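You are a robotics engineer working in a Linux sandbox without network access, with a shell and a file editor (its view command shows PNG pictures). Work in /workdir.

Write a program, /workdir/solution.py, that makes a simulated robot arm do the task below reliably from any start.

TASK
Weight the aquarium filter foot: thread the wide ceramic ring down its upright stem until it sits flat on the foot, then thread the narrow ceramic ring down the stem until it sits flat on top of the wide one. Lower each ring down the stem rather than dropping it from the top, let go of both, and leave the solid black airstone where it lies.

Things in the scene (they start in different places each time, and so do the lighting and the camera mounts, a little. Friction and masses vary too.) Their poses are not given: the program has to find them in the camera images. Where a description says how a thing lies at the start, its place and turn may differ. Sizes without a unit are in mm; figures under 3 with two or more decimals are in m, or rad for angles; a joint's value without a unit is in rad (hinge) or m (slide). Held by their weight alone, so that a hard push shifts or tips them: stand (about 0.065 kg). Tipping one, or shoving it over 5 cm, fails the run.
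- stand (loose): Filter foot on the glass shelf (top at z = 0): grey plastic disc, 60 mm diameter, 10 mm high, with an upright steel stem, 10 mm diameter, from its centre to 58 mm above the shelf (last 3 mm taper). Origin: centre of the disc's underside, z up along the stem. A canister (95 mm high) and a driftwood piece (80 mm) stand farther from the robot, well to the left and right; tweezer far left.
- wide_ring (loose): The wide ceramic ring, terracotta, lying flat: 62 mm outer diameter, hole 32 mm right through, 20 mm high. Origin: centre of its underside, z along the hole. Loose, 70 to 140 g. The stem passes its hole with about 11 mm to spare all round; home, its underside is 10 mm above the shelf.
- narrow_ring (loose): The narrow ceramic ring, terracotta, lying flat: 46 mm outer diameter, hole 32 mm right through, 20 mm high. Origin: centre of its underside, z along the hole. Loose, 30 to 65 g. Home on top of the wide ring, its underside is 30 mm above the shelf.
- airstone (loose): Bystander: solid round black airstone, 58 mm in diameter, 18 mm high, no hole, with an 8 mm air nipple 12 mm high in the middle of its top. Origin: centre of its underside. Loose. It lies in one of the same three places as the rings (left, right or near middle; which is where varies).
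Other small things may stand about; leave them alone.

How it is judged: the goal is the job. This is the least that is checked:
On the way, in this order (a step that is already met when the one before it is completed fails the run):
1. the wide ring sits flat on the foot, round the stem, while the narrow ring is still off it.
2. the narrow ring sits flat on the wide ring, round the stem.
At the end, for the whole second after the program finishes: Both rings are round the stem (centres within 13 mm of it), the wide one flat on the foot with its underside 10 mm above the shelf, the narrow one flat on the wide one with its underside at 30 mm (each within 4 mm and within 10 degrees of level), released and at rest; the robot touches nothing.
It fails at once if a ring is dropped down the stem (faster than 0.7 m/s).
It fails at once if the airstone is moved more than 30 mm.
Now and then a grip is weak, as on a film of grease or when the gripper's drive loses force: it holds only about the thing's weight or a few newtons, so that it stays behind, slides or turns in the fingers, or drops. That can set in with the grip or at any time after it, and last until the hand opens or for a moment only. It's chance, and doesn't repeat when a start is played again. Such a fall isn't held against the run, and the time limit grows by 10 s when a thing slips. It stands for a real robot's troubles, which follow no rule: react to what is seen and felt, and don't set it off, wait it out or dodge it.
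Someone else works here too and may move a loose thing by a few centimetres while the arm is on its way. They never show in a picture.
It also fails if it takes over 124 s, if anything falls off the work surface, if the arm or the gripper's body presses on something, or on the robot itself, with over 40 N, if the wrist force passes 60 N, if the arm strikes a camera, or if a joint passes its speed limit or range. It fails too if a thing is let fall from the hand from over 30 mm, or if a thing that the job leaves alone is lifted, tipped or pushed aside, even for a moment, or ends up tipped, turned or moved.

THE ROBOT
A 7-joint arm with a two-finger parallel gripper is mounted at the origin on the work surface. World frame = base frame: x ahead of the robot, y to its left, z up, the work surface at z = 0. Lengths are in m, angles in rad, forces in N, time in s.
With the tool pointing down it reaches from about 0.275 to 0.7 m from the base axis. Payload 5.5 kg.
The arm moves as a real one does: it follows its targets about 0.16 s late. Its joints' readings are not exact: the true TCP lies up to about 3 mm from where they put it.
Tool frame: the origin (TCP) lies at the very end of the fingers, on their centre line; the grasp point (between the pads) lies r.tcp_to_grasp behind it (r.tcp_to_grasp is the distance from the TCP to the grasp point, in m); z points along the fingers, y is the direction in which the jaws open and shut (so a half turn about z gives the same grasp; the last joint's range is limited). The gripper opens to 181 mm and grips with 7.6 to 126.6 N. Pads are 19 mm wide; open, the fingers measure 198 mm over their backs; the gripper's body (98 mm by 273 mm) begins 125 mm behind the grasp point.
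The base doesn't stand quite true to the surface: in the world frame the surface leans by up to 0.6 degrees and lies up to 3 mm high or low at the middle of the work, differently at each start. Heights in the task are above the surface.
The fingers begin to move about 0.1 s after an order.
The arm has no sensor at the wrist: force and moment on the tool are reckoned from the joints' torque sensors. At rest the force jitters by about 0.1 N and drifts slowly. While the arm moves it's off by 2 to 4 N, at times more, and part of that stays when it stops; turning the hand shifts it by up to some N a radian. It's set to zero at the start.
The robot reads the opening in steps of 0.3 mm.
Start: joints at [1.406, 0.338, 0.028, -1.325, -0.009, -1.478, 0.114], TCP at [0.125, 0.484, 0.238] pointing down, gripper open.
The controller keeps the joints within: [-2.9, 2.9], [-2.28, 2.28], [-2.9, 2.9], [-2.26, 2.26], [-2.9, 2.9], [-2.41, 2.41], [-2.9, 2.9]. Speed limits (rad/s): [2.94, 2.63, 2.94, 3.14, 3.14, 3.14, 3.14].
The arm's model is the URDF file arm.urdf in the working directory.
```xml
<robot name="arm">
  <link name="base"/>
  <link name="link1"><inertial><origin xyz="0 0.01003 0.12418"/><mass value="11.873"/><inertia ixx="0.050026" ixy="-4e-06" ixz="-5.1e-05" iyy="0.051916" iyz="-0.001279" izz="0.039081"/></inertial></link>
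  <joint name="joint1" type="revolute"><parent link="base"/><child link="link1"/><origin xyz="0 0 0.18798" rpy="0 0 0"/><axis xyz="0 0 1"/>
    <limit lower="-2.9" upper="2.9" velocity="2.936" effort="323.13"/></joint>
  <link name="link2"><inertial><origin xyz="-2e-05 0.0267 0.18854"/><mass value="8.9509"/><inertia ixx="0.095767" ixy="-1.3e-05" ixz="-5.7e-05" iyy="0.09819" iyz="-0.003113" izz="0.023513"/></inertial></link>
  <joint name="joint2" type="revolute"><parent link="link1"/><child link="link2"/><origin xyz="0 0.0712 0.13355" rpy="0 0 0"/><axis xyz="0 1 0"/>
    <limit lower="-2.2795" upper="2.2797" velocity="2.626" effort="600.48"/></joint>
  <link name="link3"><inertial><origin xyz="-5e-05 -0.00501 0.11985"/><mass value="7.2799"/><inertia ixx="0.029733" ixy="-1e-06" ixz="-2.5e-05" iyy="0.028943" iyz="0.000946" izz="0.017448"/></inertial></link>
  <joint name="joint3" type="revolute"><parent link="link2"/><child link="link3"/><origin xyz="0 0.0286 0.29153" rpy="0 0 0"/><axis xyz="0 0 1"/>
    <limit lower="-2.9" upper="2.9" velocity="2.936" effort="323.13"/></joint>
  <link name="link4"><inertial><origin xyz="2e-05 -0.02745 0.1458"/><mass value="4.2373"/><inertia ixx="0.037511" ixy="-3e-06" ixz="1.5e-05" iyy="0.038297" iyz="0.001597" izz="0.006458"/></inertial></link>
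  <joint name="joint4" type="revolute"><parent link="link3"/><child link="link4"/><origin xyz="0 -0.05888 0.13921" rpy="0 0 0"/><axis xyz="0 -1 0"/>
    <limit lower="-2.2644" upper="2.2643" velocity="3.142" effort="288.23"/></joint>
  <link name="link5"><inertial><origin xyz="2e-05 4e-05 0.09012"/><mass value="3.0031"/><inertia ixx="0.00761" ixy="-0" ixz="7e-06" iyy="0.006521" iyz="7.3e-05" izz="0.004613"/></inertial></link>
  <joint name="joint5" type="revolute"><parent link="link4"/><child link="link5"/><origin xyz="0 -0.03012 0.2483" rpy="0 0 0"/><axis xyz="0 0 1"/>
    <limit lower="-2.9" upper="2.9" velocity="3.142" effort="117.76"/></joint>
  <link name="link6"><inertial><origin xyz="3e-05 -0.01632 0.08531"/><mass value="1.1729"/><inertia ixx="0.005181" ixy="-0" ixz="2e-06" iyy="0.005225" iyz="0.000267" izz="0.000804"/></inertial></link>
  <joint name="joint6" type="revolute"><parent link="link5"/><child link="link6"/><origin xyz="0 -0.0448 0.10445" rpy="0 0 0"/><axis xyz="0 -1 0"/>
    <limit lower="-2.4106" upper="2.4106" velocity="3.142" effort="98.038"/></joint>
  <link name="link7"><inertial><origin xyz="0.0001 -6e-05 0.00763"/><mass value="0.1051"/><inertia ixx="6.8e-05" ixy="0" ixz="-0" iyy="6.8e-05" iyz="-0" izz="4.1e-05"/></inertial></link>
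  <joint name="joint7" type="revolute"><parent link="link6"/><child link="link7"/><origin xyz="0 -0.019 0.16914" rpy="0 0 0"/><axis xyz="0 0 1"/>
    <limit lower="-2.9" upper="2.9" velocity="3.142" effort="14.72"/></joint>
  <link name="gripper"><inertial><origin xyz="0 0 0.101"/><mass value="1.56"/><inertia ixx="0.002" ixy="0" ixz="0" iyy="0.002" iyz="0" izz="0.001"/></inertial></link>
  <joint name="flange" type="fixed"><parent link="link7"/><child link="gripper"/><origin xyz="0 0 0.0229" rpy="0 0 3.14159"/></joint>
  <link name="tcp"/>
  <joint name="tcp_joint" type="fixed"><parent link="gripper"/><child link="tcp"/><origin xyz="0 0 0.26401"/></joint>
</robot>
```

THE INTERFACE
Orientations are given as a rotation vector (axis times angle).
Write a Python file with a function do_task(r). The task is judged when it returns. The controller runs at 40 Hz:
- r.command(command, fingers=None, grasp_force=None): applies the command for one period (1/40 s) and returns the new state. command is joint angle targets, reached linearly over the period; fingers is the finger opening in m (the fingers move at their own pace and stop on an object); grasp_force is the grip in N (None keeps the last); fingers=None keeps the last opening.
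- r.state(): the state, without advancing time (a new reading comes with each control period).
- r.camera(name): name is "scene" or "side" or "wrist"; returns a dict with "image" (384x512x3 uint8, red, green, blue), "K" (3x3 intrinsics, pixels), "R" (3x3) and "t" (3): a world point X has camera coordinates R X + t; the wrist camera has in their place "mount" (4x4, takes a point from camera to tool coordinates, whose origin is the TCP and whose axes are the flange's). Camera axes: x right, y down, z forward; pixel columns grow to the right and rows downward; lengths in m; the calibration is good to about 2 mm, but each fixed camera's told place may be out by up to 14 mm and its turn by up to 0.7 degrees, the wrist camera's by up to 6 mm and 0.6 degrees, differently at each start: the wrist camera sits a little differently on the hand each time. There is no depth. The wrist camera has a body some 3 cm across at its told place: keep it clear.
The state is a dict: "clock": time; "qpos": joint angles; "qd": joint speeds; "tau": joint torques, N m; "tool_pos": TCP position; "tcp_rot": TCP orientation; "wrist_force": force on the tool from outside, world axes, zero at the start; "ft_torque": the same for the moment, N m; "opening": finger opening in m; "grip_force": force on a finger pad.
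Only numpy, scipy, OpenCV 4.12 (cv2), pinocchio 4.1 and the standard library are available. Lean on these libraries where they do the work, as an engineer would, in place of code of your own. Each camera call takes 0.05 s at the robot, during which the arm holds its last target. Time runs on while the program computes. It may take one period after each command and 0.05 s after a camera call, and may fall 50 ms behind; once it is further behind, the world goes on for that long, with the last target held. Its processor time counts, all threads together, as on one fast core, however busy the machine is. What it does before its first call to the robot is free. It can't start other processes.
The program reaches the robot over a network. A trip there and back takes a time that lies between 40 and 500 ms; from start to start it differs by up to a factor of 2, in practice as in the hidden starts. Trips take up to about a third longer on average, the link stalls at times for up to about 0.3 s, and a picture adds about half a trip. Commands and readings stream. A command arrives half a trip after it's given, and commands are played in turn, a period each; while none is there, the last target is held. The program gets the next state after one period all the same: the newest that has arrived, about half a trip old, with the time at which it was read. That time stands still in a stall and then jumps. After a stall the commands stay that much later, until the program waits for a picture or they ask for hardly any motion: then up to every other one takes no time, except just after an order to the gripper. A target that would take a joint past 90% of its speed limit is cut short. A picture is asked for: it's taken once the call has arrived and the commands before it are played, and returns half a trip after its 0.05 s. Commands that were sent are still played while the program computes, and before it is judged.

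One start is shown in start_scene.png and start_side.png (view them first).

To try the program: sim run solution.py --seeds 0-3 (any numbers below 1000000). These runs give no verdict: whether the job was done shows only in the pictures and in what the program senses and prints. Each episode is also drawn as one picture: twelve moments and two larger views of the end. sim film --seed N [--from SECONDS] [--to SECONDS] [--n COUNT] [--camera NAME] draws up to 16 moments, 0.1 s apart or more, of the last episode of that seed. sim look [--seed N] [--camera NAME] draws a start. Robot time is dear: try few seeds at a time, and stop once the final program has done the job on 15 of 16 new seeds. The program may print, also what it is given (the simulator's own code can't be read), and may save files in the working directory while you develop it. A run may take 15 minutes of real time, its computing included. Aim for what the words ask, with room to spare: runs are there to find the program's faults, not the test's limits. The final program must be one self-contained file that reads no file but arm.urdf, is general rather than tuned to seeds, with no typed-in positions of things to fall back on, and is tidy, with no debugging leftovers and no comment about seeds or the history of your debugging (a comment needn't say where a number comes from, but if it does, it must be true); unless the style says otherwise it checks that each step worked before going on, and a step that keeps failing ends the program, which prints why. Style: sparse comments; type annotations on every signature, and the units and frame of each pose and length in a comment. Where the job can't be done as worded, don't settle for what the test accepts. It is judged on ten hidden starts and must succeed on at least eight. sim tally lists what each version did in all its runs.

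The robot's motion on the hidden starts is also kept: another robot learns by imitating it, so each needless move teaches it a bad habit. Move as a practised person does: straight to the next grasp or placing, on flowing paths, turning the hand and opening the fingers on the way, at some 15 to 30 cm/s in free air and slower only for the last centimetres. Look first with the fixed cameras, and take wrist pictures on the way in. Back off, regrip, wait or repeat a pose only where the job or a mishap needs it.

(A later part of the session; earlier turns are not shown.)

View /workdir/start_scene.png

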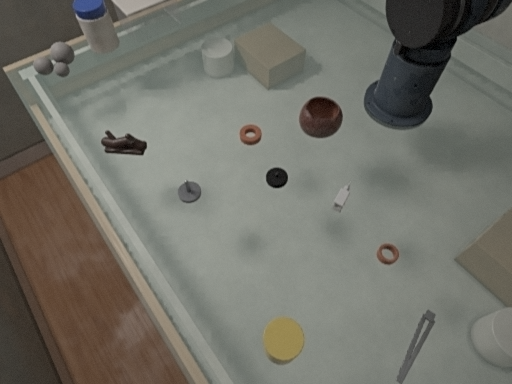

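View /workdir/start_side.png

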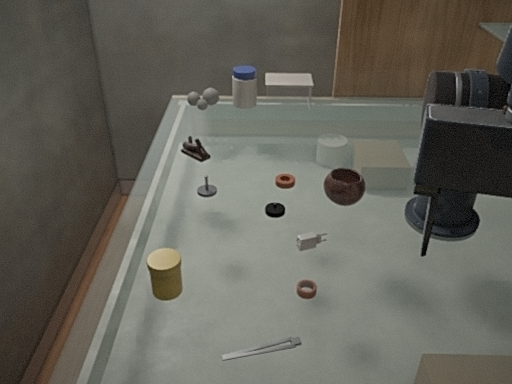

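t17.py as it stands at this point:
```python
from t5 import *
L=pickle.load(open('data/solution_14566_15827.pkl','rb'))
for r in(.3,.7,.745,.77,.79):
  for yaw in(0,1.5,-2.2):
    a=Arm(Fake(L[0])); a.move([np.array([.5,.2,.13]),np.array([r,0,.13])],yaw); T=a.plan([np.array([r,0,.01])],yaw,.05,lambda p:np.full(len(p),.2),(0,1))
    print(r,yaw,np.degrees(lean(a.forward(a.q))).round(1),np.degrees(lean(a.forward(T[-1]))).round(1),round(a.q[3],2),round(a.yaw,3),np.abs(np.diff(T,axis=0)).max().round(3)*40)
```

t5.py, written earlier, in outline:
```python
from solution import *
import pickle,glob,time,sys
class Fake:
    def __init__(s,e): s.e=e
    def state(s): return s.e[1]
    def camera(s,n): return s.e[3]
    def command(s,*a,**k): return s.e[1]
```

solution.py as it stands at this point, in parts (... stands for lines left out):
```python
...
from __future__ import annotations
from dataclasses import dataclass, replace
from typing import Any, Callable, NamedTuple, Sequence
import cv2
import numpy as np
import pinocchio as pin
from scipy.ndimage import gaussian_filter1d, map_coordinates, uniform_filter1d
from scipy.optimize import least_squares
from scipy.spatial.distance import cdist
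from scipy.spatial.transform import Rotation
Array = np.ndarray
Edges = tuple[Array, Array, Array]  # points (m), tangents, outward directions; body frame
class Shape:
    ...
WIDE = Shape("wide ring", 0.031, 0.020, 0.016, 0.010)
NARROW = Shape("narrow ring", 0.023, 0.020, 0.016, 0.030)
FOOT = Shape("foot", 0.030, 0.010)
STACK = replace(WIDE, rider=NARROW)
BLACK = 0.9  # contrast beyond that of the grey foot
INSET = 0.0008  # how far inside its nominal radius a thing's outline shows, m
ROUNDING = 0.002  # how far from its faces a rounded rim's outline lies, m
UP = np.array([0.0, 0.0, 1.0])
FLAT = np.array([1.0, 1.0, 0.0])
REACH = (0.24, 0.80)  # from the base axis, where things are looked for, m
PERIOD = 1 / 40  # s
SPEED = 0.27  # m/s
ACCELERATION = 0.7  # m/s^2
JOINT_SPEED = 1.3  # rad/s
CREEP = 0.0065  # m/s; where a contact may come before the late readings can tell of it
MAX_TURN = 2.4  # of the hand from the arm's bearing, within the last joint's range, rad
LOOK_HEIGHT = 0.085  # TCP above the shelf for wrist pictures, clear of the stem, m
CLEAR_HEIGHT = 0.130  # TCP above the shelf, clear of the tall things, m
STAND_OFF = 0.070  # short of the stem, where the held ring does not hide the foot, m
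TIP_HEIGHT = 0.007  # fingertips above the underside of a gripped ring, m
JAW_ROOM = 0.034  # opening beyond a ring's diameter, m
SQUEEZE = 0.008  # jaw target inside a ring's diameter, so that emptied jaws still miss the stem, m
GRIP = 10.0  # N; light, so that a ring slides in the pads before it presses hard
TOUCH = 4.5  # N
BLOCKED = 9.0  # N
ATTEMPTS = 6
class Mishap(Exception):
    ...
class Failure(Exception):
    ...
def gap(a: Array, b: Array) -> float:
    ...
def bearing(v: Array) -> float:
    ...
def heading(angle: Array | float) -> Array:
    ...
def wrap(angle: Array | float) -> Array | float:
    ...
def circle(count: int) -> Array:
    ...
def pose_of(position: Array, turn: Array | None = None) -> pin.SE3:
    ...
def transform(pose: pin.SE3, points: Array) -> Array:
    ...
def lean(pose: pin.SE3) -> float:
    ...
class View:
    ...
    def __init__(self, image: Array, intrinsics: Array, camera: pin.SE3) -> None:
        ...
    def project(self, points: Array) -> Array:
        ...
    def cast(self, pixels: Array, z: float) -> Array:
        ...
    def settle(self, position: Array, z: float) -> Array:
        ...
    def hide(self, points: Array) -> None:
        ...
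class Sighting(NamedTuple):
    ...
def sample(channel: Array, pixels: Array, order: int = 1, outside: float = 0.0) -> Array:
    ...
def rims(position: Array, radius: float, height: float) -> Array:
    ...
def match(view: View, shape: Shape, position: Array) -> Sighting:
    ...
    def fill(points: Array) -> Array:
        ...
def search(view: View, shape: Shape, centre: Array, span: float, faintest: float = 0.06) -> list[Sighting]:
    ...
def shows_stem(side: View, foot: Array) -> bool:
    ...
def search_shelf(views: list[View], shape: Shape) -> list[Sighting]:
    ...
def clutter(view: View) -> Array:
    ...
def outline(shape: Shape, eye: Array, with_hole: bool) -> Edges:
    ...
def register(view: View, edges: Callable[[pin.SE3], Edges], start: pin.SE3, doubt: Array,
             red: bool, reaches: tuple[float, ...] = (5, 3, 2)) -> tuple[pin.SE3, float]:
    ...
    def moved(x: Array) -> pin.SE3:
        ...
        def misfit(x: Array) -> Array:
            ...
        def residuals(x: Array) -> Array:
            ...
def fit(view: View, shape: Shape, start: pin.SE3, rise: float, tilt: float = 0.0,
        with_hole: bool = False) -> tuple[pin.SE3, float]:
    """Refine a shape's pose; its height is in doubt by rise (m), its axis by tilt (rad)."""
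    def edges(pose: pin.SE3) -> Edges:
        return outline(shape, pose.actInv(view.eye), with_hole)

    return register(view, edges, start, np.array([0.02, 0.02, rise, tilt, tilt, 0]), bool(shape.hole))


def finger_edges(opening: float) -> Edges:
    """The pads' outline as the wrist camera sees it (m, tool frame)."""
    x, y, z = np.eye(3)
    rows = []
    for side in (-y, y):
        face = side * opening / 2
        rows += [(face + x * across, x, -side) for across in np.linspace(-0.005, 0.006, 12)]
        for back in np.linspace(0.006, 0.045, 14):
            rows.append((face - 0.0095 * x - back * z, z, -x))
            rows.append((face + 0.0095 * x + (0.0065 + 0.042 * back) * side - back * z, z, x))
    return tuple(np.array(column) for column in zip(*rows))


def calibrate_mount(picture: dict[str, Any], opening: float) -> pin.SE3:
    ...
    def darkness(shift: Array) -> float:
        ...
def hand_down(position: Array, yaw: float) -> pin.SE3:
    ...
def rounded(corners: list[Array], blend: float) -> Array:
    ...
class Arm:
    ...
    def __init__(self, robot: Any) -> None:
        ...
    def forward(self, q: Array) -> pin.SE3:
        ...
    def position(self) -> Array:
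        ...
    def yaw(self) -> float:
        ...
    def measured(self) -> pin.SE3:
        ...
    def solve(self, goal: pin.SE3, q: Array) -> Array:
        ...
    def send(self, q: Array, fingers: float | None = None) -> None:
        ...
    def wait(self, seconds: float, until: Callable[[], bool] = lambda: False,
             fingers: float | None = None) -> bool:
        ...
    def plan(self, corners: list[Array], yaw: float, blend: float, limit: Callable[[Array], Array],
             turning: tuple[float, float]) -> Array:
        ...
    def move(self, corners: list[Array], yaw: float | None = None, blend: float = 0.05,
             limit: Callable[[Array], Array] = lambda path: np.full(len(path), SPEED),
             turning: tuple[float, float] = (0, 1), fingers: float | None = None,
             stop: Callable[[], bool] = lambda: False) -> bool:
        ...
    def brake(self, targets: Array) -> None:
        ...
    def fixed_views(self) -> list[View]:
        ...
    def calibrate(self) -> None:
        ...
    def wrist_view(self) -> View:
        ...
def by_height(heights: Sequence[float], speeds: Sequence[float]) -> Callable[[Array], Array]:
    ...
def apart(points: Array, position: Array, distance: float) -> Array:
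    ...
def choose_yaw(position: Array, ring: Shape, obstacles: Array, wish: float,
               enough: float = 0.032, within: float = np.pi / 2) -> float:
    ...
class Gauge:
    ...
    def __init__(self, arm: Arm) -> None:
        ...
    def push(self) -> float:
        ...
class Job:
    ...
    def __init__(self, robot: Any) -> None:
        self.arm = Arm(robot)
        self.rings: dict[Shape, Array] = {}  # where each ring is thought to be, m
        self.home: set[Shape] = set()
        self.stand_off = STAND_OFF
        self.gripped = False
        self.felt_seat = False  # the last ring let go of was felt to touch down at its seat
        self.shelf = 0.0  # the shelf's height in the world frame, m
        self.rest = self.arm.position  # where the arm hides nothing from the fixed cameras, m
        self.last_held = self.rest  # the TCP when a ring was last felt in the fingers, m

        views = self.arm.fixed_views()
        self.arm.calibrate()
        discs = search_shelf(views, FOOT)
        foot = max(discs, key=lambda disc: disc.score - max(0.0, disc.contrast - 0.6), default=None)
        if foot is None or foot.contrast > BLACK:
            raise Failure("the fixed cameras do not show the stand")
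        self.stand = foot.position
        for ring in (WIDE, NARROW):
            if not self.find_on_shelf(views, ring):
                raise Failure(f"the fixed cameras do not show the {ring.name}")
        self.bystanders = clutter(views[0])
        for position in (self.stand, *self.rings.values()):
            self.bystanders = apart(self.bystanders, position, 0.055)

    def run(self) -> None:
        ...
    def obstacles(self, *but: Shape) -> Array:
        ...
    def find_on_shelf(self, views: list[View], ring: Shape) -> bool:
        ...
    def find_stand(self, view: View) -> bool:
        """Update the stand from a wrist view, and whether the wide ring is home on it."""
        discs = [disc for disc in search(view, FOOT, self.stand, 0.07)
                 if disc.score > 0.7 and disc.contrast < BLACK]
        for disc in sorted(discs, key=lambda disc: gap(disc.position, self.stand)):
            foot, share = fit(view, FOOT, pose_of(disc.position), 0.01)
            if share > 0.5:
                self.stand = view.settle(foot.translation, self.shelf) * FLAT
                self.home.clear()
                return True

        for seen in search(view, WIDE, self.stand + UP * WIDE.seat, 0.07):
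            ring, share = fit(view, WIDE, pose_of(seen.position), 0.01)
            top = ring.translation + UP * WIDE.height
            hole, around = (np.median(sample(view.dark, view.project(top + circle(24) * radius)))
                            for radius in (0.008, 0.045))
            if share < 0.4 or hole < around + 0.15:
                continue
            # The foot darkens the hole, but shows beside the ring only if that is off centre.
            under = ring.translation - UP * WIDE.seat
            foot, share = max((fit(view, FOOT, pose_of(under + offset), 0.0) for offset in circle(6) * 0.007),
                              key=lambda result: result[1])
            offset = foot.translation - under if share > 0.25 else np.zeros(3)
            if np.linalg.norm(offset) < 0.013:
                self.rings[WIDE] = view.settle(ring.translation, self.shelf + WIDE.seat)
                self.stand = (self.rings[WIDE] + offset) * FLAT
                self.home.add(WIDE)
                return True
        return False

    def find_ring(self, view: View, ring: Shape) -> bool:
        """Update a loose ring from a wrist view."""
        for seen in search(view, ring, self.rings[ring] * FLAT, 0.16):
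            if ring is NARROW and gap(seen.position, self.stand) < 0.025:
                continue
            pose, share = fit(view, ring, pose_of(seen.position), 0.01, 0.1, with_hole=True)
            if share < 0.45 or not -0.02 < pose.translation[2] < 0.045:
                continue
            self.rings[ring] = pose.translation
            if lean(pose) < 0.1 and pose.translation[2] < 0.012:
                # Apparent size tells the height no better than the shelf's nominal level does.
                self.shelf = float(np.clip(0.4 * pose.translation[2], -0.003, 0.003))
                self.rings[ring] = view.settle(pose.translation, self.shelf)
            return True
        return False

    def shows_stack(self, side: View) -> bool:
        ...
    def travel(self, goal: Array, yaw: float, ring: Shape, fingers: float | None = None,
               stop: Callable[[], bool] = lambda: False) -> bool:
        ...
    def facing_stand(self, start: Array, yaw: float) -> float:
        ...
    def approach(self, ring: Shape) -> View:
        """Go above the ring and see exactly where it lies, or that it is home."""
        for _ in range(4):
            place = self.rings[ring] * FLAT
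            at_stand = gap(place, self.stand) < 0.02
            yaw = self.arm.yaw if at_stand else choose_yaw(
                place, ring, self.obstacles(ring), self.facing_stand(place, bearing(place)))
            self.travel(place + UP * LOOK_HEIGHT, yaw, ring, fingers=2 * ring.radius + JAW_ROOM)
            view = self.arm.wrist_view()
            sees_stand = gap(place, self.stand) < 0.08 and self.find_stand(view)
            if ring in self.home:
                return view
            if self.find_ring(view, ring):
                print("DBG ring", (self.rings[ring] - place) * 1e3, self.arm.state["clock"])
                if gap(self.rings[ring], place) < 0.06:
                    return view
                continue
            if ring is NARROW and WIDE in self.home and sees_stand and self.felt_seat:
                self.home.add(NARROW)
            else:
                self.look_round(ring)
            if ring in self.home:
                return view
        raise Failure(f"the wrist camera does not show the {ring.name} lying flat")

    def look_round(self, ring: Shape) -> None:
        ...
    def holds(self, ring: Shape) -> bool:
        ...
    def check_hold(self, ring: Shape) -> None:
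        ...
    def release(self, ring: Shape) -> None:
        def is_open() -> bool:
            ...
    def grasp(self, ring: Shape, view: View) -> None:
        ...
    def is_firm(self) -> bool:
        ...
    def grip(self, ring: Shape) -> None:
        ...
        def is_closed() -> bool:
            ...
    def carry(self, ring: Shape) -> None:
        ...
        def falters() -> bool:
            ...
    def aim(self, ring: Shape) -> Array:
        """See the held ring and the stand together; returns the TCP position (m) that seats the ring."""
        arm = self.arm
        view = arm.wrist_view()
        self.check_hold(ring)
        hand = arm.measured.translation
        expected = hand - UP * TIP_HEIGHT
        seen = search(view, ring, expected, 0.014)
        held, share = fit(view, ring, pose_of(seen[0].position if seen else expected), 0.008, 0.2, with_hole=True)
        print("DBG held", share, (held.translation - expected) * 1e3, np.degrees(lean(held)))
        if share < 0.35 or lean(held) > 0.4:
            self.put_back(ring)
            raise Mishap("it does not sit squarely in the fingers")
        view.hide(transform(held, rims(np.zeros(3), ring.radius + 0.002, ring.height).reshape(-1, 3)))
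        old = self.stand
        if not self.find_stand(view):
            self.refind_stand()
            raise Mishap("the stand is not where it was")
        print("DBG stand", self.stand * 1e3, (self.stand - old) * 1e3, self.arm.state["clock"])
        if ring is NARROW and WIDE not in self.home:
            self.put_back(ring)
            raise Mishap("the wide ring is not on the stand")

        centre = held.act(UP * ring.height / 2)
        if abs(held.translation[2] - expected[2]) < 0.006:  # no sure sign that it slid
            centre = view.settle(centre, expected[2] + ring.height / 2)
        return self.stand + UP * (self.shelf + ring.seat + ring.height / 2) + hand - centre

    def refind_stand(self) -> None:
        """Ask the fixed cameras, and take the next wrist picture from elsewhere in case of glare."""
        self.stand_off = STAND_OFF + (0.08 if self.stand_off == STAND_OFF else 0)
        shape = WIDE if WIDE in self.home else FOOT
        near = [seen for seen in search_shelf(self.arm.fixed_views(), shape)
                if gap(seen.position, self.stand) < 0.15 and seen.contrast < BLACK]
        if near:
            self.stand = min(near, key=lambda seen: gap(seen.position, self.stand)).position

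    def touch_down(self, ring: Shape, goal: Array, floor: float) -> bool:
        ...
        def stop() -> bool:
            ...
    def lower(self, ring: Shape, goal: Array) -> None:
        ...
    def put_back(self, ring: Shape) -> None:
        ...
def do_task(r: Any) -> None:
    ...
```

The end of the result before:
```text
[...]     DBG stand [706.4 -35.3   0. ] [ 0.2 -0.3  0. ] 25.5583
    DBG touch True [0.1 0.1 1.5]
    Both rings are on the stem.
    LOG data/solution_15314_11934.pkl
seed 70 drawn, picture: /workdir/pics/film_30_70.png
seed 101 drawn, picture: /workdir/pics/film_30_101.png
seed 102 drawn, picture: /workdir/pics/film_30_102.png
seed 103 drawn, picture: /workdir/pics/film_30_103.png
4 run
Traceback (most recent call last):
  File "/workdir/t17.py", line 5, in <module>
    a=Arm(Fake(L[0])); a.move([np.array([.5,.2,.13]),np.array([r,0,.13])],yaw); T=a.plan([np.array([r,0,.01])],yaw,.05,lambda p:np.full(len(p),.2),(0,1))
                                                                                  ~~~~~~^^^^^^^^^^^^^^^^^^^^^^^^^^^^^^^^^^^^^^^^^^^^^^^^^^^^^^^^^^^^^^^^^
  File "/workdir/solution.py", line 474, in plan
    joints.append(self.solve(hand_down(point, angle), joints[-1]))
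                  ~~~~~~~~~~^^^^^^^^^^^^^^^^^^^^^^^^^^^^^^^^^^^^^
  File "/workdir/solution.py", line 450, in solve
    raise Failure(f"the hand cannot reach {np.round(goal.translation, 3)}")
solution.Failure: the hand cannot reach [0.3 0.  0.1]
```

```bash
cd /workdir; cat > edit.py <<'E'
import re
s=open('solution.py').read()
def rep(a,b):
    global s
    assert s.count(a)==1,a
    s=s.replace(a,b)
def cut(a,b,new):
    global s
    i=s.index(a); j=s.index(b,i); s=s[:i]+new+s[j:]
rep('STAND_OFF = 0.070','STAND_OFF = 0.080')
rep('sees_stand = gap(place, self.stand) < 0.08 and self.find_stand(view)','sees_stand = self.find_stand(view)')
cut('        discs = [disc for disc in search(view, FOOT','    def find_ring','''        found = [(seen, shape) for shape in (FOOT, WIDE)
                 for seen in search(view, shape, self.stand + UP * shape.seat, 0.07)
                 if gap(seen.position, self.stand) < 0.07]
        for seen, shape in sorted(found, key=lambda pair: gap(pair[0].position, self.stand)):
            pose, share = fit(view, shape, pose_of(seen.position), 0.01)
            place = view.settle(pose.translation, self.shelf + shape.seat) * FLAT
            if shape is FOOT and share > 0.5 and seen.contrast < BLACK:
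                self.stand = place
                self.home.clear()
                return True
            if shape is WIDE and share > 0.4 and (offset := stem_offset(view, pose.translation)) is not None:
                self.stand, self.rings[WIDE] = place + offset, place
                self.home.add(WIDE)
                return True
        return False

''')
rep('''def finger_edges''','''def stem_offset(view: View, ring: Array) -> Array | None:
    """The stem's place relative to the wide ring at ring (m), or None if that is not round it."""
    hole, around = (np.median(sample(view.dark, view.project(ring + UP * WIDE.height + circle(24) * radius)))
                    for radius in (0.008, 0.045))
    if hole < around + 0.2:
        return None
    # The foot darkens the hole, but shows beside the ring only if that is off centre.
    under = ring - UP * WIDE.seat
    foot, share = max((fit(view, FOOT, pose_of(under + guess), 0.0) for guess in circle(6) * 0.007),
                      key=lambda result: result[1])
    offset = foot.translation - under if share > 0.25 else np.zeros(3)
    return offset if np.linalg.norm(offset) < 0.013 else None


def finger_edges''')
rep('''        old = self.stand
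''','')
rep('''        if ring is NARROW and WIDE not in self.home:
            self.put_back''','''        self.stand_off = STAND_OFF
        if ring is NARROW and WIDE not in self.home:
            self.put_back''')
s=''.join(l for l in s.splitlines(True) if 'DBG' not in l)
open('solution.py','w').write(s)
E
python3 edit.py; sed -i 's/(.3,.7/(.35,.7/' t17.py; python3 t17.py; cat > t18.py <<'E'
from t5 import *
for f in sorted(glob.glob('data/[si]*.pkl')):
    C=[e for e in pickle.load(open(f,'rb')) if e[0]=='cam']; it=iter(C[:3])
    r=Fake(C[0]); r.camera=lambda n:next(it)[3]; j=Job(r); o=[]
    for e in C[3:]:
        if e[2]!='wrist': continue
        v,a=view_of(e,j.arm.mount); h=a.measured.translation
        if e[1]['grip_force']>1: v.hide(rims(h-UP*.007,e[1]['opening']/2+.002,.02).reshape(-1,3))
        old=j.stand; ok=j.find_stand(v); o.append(f"{'H' if j.home else 'f'}{gap(old,j.stand)*1e3:.0f}" if ok else '-')
        if e[1]['grip_force']>1: o[-1]='['+o[-1]+']'
    print(f[5:],*o)
E
python3 t18.py; awk 'length>110{print FILENAME": "FNR": "length}' solution.py; sed -n '/^# -* the job/,$p' solution.py
```

```text
0.35 0 0.0 0.0 -1.98 -0.0 0.64
0.35 1.5 0.0 0.0 -1.98 1.5 0.64
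0.35 -2.2 0.0 0.0 -1.98 -2.2 0.64
0.7 0 0.0 0.0 -0.63 -0.0 0.52
0.7 1.5 0.0 0.0 -0.63 1.5 0.52
0.7 -2.2 0.0 0.0 -0.63 -2.2 0.52
0.745 0 3.3 0.1 -0.46 0.0 0.32
0.745 1.5 3.3 0.1 -0.46 1.5 0.32
0.745 -2.2 3.3 0.1 -0.46 -2.199 0.32
0.77 0 6.4 2.3 -0.47 0.0 0.28
0.77 1.5 6.4 2.3 -0.47 1.5 0.28
0.77 -2.2 6.4 2.3 -0.47 -2.197 0.28
0.79 0 9.0 5.0 -0.48 0.0 0.28
0.79 1.5 9.0 5.0 -0.48 1.501 0.28
0.79 -2.2 9.0 5.0 -0.48 -2.194 0.28
inj_14634_19762.pkl - - [f9]
inj_14635_19759.pkl f4 f2 [f1]
inj_14640_19757.pkl - - [f14] - [H2]
inj_14651_19758.pkl f8 f3 [f2] - H3 [H3] H1
inj_14767_24521.pkl - [f13] H12 - [H1] H2 H2 H0 H0
inj_14773_24524.pkl f4 [f1] H10 H2 H0 [H13] H4 H0 H0 H0
inj_14776_24522.pkl f8 f4 [f3] f4 [f4] H7 [H5]
inj_14781_24523.pkl - [f8] f5 f5 f1 f3 [f4] - [H2] H3 H1 H1 H0
inj_15203_5958.pkl - f57 - f7 [f0] [f1] - [H2] H2
inj_15207_5955.pkl f9 [f2] H5 H5 [H2] H1 H1 [H1] H1
inj_15216_5956.pkl - [f29] - - - [f1] - [H1] H1
inj_15218_5957.pkl f4 [f3] f3 f4 [f5] H3 H1 [H6] H4 H2 [H4] H3
solution_14480_12082.pkl f6 [f4] H2 [H2] H2
solution_14483_12085.pkl f4 [f2] H2 [H2] H0
solution_14485_12084.pkl - [f6] H4 [H6] H1
solution_14502_12086.pkl - [f2] H0 - [H1] H1
solution_14566_15827.pkl - [f2] - [H1] H1
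solution_14568_15829.pkl f8 [f2] - [H1] H1
solution_14569_15830.pkl - [f11] - [H1] H1
solution_14572_15831.pkl - [f21] - [H2] H1
solution_15312_11933.pkl - [f14] - [H1] H0
solution_15313_11939.pkl - [f8] H3 [H3] H1
solution_15314_11932.pkl f7 [f1] H8 [H7] H1
solution_15314_11934.pkl - [f4] - [H1] H1
solution.py: 707: 112
solution.py: 850: 114
solution.py: 885: 114
solution.py: 891: 115
solution.py: 909: 119
# ---------------------------------------------------------------- the job


def by_height(heights: Sequence[float], speeds: Sequence[float]) -> Callable[[Array], Array]:
    """A speed limit (m/s) interpolated over the TCP's height (m)."""
    return lambda path: np.interp(path[:, 2], heights, speeds)


def apart(points: Array, position: Array, distance: float) -> Array:
    """The points farther than distance (m) from a position, horizontally."""
    return points[np.hypot(*(points - position)[:, :2].T) > distance]


def choose_yaw(position: Array, ring: Shape, obstacles: Array, wish: float,
               enough: float = 0.032, within: float = np.pi / 2) -> float:
    """The yaw near wish (rad) that leaves enough room (m) round the open fingertips."""
    own = bearing(position)
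    turns = wrap(wish - own) + np.linspace(-within, within, 37)
    yaws = own + np.clip(turns, -MAX_TURN, MAX_TURN)
    spread = heading(yaws + np.pi / 2) * (ring.radius + JAW_ROOM / 2 + 0.004)
    room = np.min([cdist((position + side * spread)[:, :2], obstacles[:, :2]).min(axis=1, initial=enough)
                   for side in (-1, 1)], axis=0)
    return float(yaws[np.argmax(room - 0.008 * np.abs(wrap(yaws - wish)))])


class Gauge:
    """The upward push on the tool (N) beyond its recent level, which wanders."""

    def __init__(self, arm: Arm) -> None:
        self.arm = arm
        self.readings: dict[float, float] = {}  # by time of reading

    def push(self) -> float:
        self.readings[self.arm.state["clock"]] = self.arm.state["wrist_force"][2]
        recent = list(self.readings.values())[-60:]
        return float(min(recent[-2:]) - np.median(recent))


class Job:
    """What is known of the scene, and the steps that stack the rings."""

    def __init__(self, robot: Any) -> None:
        self.arm = Arm(robot)
        self.rings: dict[Shape, Array] = {}  # where each ring is thought to be, m
        self.home: set[Shape] = set()
        self.stand_off = STAND_OFF
        self.gripped = False
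        self.felt_seat = False  # the last ring let go of was felt to touch down at its seat
        self.shelf = 0.0  # the shelf's height in the world frame, m
        self.rest = self.arm.position  # where the arm hides nothing from the fixed cameras, m
        self.last_held = self.rest  # the TCP when a ring was last felt in the fingers, m

        views = self.arm.fixed_views()
        self.arm.calibrate()
        discs = search_shelf(views, FOOT)
        foot = max(discs, key=lambda disc: disc.score - max(0.0, disc.contrast - 0.6), default=None)
        if foot is None or foot.contrast > BLACK:
            raise Failure("the fixed cameras do not show the stand")
        self.stand = foot.position
        for ring in (WIDE, NARROW):
            if not self.find_on_shelf(views, ring):
                raise Failure(f"the fixed cameras do not show the {ring.name}")
        self.bystanders = clutter(views[0])
        for position in (self.stand, *self.rings.values()):
            self.bystanders = apart(self.bystanders, position, 0.055)

    def run(self) -> None:
        tries = {WIDE: 0, NARROW: 0}
        while NARROW not in self.home:
            ring = NARROW if WIDE in self.home else WIDE
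            view = None if self.gripped else self.approach(ring)
            if ring in self.home:
                continue
            tries[ring] += 1
            if tries[ring] > ATTEMPTS:
                raise Failure(f"the {ring.name} is not home after {ATTEMPTS} tries")
            try:
                if view is not None:
                    self.grasp(ring, view)
                self.carry(ring)
                self.lower(ring, self.aim(ring))
            except Mishap as mishap:
                print(f"Trouble with the {ring.name}: {mishap}.")

    def obstacles(self, *but: Shape) -> Array:
        """Points on the outlines of all things except the given ones, m."""
        things = [(position, ring.radius) for ring, position in self.rings.items()
                  if ring not in but and ring not in self.home]
        if FOOT not in but:
            things.append((self.stand, FOOT.radius))
        return np.vstack([self.bystanders] + [p + circle(32) * radius for p, radius in things])

    def find_on_shelf(self, views: list[View], ring: Shape) -> bool:
        """Update a loose ring from the fixed views."""
        for seen in search_shelf(views, ring):
            taken = self.stand if WIDE in self.home else self.rings.get(WIDE)
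            if ring is WIDE or gap(seen.position, taken) > 0.05:
                self.rings[ring] = seen.position
                return True
        return False

    def find_stand(self, view: View) -> bool:
        """Update the stand from a wrist view, and whether the wide ring is home on it."""
        found = [(seen, shape) for shape in (FOOT, WIDE)
                 for seen in search(view, shape, self.stand + UP * shape.seat, 0.07)
                 if gap(seen.position, self.stand) < 0.07]
        for seen, shape in sorted(found, key=lambda pair: gap(pair[0].position, self.stand)):
            pose, share = fit(view, shape, pose_of(seen.position), 0.01)
            place = view.settle(pose.translation, self.shelf + shape.seat) * FLAT
            if shape is FOOT and share > 0.5 and seen.contrast < BLACK:
                self.stand = place
                self.home.clear()
                return True
            if shape is WIDE and share > 0.4 and (offset := stem_offset(view, pose.translation)) is not None:
                self.stand, self.rings[WIDE] = place + offset, place
                self.home.add(WIDE)
                return True
        return False

    def find_ring(self, view: View, ring: Shape) -> bool:
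        """Update a loose ring from a wrist view."""
        for seen in search(view, ring, self.rings[ring] * FLAT, 0.16):
            if ring is NARROW and gap(seen.position, self.stand) < 0.025:
                continue
            pose, share = fit(view, ring, pose_of(seen.position), 0.01, 0.1, with_hole=True)
            if share < 0.45 or not -0.02 < pose.translation[2] < 0.045:
                continue
            self.rings[ring] = pose.translation
            if lean(pose) < 0.1 and pose.translation[2] < 0.012:
                # Apparent size tells the height no better than the shelf's nominal level does.
                self.shelf = float(np.clip(0.4 * pose.translation[2], -0.003, 0.003))
                self.rings[ring] = view.settle(pose.translation, self.shelf)
            return True
        return False

    def shows_stack(self, side: View) -> bool:
        """Whether the side view shows two rings on the stand rather than one."""
        one, two = (max((seen.score for seen in search(side, shape, self.stand + UP * shape.seat, 0.04)),
                        default=0.0) for shape in (WIDE, STACK))
        return two > one

    def travel(self, goal: Array, yaw: float, ring: Shape, fingers: float | None = None,
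               stop: Callable[[], bool] = lambda: False) -> bool:
        """Rise if low, cross over and come down to goal (m) in one sweep; False if stopped short."""
        start = self.arm.position
        way = np.linspace(start, goal, 20)[:, :2]
        radii = np.linalg.norm(way, axis=1)
        crowded = cdist(way, self.bystanders[:, :2]).min(initial=1) < ring.radius + 0.045
        height = CLEAR_HEIGHT if crowded else LOOK_HEIGHT + 0.018
        distance = gap(start, goal)
        low = start[2] < LOOK_HEIGHT - 0.01
        corners = []
        if low and distance > 0.003:
            corners.append(start * FLAT + UP * (height if distance > 0.05 else goal[2]))
        if radii.min() < min(0.34, radii[0], radii[-1]):  # swing round the base
            middle = (start + goal) / 2 * FLAT
            corners.append(middle + heading(bearing(middle)) * 0.1 + UP * (max(start[2], goal[2]) + height) / 2)
        if distance > 0.08 and goal[2] < height:
            corners.append((goal + (start - goal) * 0.03 / distance) * FLAT + UP * height)
        elif goal[2] > CLEAR_HEIGHT:
            corners.insert(int(low), (start + (goal - start) * 0.2) * FLAT + UP * (goal[2] + height) / 2)
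        rise = max(0.0, LOOK_HEIGHT - 0.025 - start[2])
        # The big joints break free late, which drags the fingertips sideways in a brisk start.
        limit = by_height(start[2] + np.array([0.003, 0.03]), [0.02 if low else SPEED, SPEED])
        return self.arm.move([*corners, goal], yaw, blend=0.04 if low else 0.1, limit=limit,
                             turning=(rise / (distance + height), 1), fingers=fingers, stop=stop)

    def facing_stand(self, start: Array, yaw: float) -> float:
        """The yaw nearest to the given one at which the camera leads on the way from start to the stand."""
        way = bearing(self.stand - start) if gap(self.stand, start) > 0.02 else yaw
        own = bearing(self.stand)
        way = own + wrap(way - own)
        return way + float(np.clip(yaw - way, -0.8, 0.8))

    def approach(self, ring: Shape) -> View:
        """Go above the ring and see exactly where it lies, or that it is home."""
        for _ in range(4):
            place = self.rings[ring] * FLAT
            at_stand = gap(place, self.stand) < 0.02
            yaw = self.arm.yaw if at_stand else choose_yaw(
                place, ring, self.obstacles(ring), self.facing_stand(place, bearing(place)))
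            self.travel(place + UP * LOOK_HEIGHT, yaw, ring, fingers=2 * ring.radius + JAW_ROOM)
            view = self.arm.wrist_view()
            sees_stand = self.find_stand(view)
            if ring in self.home:
                return view
            if self.find_ring(view, ring):
                if gap(self.rings[ring], place) < 0.06:
                    return view
                continue
            if ring is NARROW and WIDE in self.home and sees_stand and self.felt_seat:
                self.home.add(NARROW)
            else:
                self.look_round(ring)
            if ring in self.home:
                return view
        raise Failure(f"the wrist camera does not show the {ring.name} lying flat")

    def look_round(self, ring: Shape) -> None:
        """Find a lost ring with the fixed cameras, drawing the arm out of their way if need be."""
        for arm_away in (False, True):
            if arm_away:
                self.travel(self.rest, bearing(self.rest), ring)
            views = self.arm.fixed_views()
            if self.find_on_shelf(views, ring):
                return
            if ring is NARROW and WIDE in self.home and self.shows_stack(views[1]):
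                self.home.add(NARROW)
                return
        raise Failure(f"the {ring.name} is nowhere to be seen lying flat")

    def holds(self, ring: Shape) -> bool:
        held = abs(self.arm.state["opening"] - 2 * ring.radius) < SQUEEZE * 0.55
        if held:
            self.last_held = np.array(self.arm.state["tool_pos"])
        return held

    def check_hold(self, ring: Shape) -> None:
        if not self.holds(ring):
            self.gripped = False
            self.rings[ring] = self.last_held * FLAT
            raise Mishap("it slipped from the fingers")

    def release(self, ring: Shape) -> None:
        def is_open() -> bool:
            return self.arm.state["opening"] > 2 * ring.radius + 0.006

        self.gripped = False
        if not self.arm.wait(3.0, is_open, fingers=2 * ring.radius + JAW_ROOM):
            raise Failure("the fingers do not open")

    def grasp(self, ring: Shape, view: View) -> None:
        arm, place = self.arm, self.rings[ring]
        self.felt_seat = False
        known = self.obstacles(ring)
        behind_hand = known[sample(view.hidden, view.project(known), 0) > 0]
        obstacles = apart(np.vstack([clutter(view), behind_hand]), place, ring.radius + 0.01)
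        yaw = choose_yaw(place, ring, obstacles, arm.yaw, 0.022)
        goal = place + UP * TIP_HEIGHT
        over = goal * FLAT + UP * max(0.055, arm.position[2] - 0.03 + 0.4 * gap(goal, arm.position))
        gauge = Gauge(arm)
        arm.move([over, goal], yaw, 0.025, by_height([goal[2], goal[2] + 0.06], [0.04, SPEED]),
                 turning=(0, 0.55), stop=lambda: gauge.push() > BLOCKED)
        if gauge.push() > BLOCKED and arm.measured.translation[2] > goal[2] + 0.006:
            raise Mishap("the fingers met something on the way down")
        self.grip(ring)

    def is_firm(self) -> bool:
        return self.arm.state["grip_force"] > 0.7 * GRIP

    def grip(self, ring: Shape) -> None:
        arm = self.arm

        def is_closed() -> bool:
            return (self.holds(ring) and arm.state["grip_force"] > 1
                    or arm.state["opening"] < 2 * ring.radius - SQUEEZE * 0.75)

        arm.wait(2.0, is_closed, fingers=2 * ring.radius - SQUEEZE)
        if not self.is_firm():
            arm.wait(0.3, self.is_firm)
        self.gripped = self.holds(ring)
        if not self.gripped:
            self.release(ring)
            raise Mishap("the fingers did not close on it")

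    def carry(self, ring: Shape) -> None:
        """Bring the held ring to just short of the stem."""
        arm = self.arm
        start = arm.position
        yaw = choose_yaw(self.stand, ring, self.obstacles(ring, FOOT),
                         self.facing_stand(start, arm.yaw), enough=0.025, within=0.4)
        way = bearing(self.stand - start) if gap(self.stand, start) > 0.02 else yaw
        way = yaw + np.clip(wrap(way - yaw), -0.9, 0.9)
        goal = self.stand - heading(way) * self.stand_off + UP * (LOOK_HEIGHT + 0.01)

        def falters() -> bool:
            barely_lifted = arm.position[2] < self.rings[ring][2] + TIP_HEIGHT + 0.005
            return not self.holds(ring) or (barely_lifted and not self.is_firm())

        for _ in range(3):
            arrived = self.travel(goal, yaw, ring, stop=falters)
            self.check_hold(ring)
            if arrived:
                return
            print(f"The grip on the {ring.name} is weak: gripping it anew.")
            arm.move([start], limit=by_height([0], [0.03]), fingers=2 * ring.radius + JAW_ROOM)
            self.release(ring)
            self.grip(ring)
        self.release(ring)
        raise Mishap("the grip stays weak")

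    def aim(self, ring: Shape) -> Array:
        """See the held ring and the stand together; returns the TCP position (m) that seats the ring."""
        arm = self.arm
        view = arm.wrist_view()
        self.check_hold(ring)
        hand = arm.measured.translation
        expected = hand - UP * TIP_HEIGHT
        seen = search(view, ring, expected, 0.014)
        held, share = fit(view, ring, pose_of(seen[0].position if seen else expected), 0.008, 0.2, with_hole=True)
        if share < 0.35 or lean(held) > 0.4:
            self.put_back(ring)
            raise Mishap("it does not sit squarely in the fingers")
        view.hide(transform(held, rims(np.zeros(3), ring.radius + 0.002, ring.height).reshape(-1, 3)))
        if not self.find_stand(view):
            self.refind_stand()
            raise Mishap("the stand is not where it was")
        self.stand_off = STAND_OFF
        if ring is NARROW and WIDE not in self.home:
            self.put_back(ring)
            raise Mishap("the wide ring is not on the stand")

        centre = held.act(UP * ring.height / 2)
        if abs(held.translation[2] - expected[2]) < 0.006:  # no sure sign that it slid
            centre = view.settle(centre, expected[2] + ring.height / 2)
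        return self.stand + UP * (self.shelf + ring.seat + ring.height / 2) + hand - centre

    def refind_stand(self) -> None:
        """Ask the fixed cameras, and take the next wrist picture from elsewhere in case of glare."""
        self.stand_off = STAND_OFF + (0.08 if self.stand_off == STAND_OFF else 0)
        shape = WIDE if WIDE in self.home else FOOT
        near = [seen for seen in search_shelf(self.arm.fixed_views(), shape)
                if gap(seen.position, self.stand) < 0.15 and seen.contrast < BLACK]
        if near:
            self.stand = min(near, key=lambda seen: gap(seen.position, self.stand)).position

    def touch_down(self, ring: Shape, goal: Array, floor: float) -> bool:
        """Move across and lower the ring onto the height floor (m), with the TCP at about goal (m).

        Tells whether it was felt to land. The hand creeps from the level of the landed
        ring's top on, where the fingertips would meet a ring that had slipped from them.
        """
        arm, gauge = self.arm, Gauge(self.arm)
        slow = max(floor + ring.height + 0.002, goal[2] + 0.005)
        limit = by_height([goal[2] + 0.001, goal[2] + 0.004, slow, slow + 0.035], [CREEP / 2, CREEP, CREEP, 0.17])

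        def stop() -> bool:
            nearly_down = arm.state["tool_pos"][2] < goal[2] + 0.005
            return gauge.push() > (TOUCH if nearly_down else BLOCKED) or not self.holds(ring)

        return not arm.move([goal * FLAT + UP * arm.position[2], goal - UP * 0.006], None, 0.018, limit, stop=stop)

    def lower(self, ring: Shape, goal: Array) -> None:
        """Thread the held ring down the stem and let go of it."""
        landed = self.touch_down(ring, goal, self.shelf + ring.seat)
        self.check_hold(ring)
        short = self.arm.measured.translation[2] - goal[2]
        if short > 0.018:
            raise Mishap("it caught on the stem")
        self.release(ring)
        self.rings[ring] = self.stand
        self.felt_seat = landed and abs(short) < 0.006
        if self.felt_seat and ring is WIDE:
            self.home.add(WIDE)

    def put_back(self, ring: Shape) -> None:
        """Set the held ring down where it was picked up."""
        place = self.rings[ring]
        self.travel(place * FLAT + UP * LOOK_HEIGHT, choose_yaw(place, ring, self.obstacles(ring), self.arm.yaw), ring)
        self.touch_down(ring, place + UP * (TIP_HEIGHT + 0.004), place[2])
        self.release(ring)


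def do_task(r: Any) -> None:
    cv2.setNumThreads(1)
    try:
        Job(r).run()
    except Failure as failure:
        print(f"Stopped: {failure}.")
    else:
        print("Both rings are on the stem.")
```

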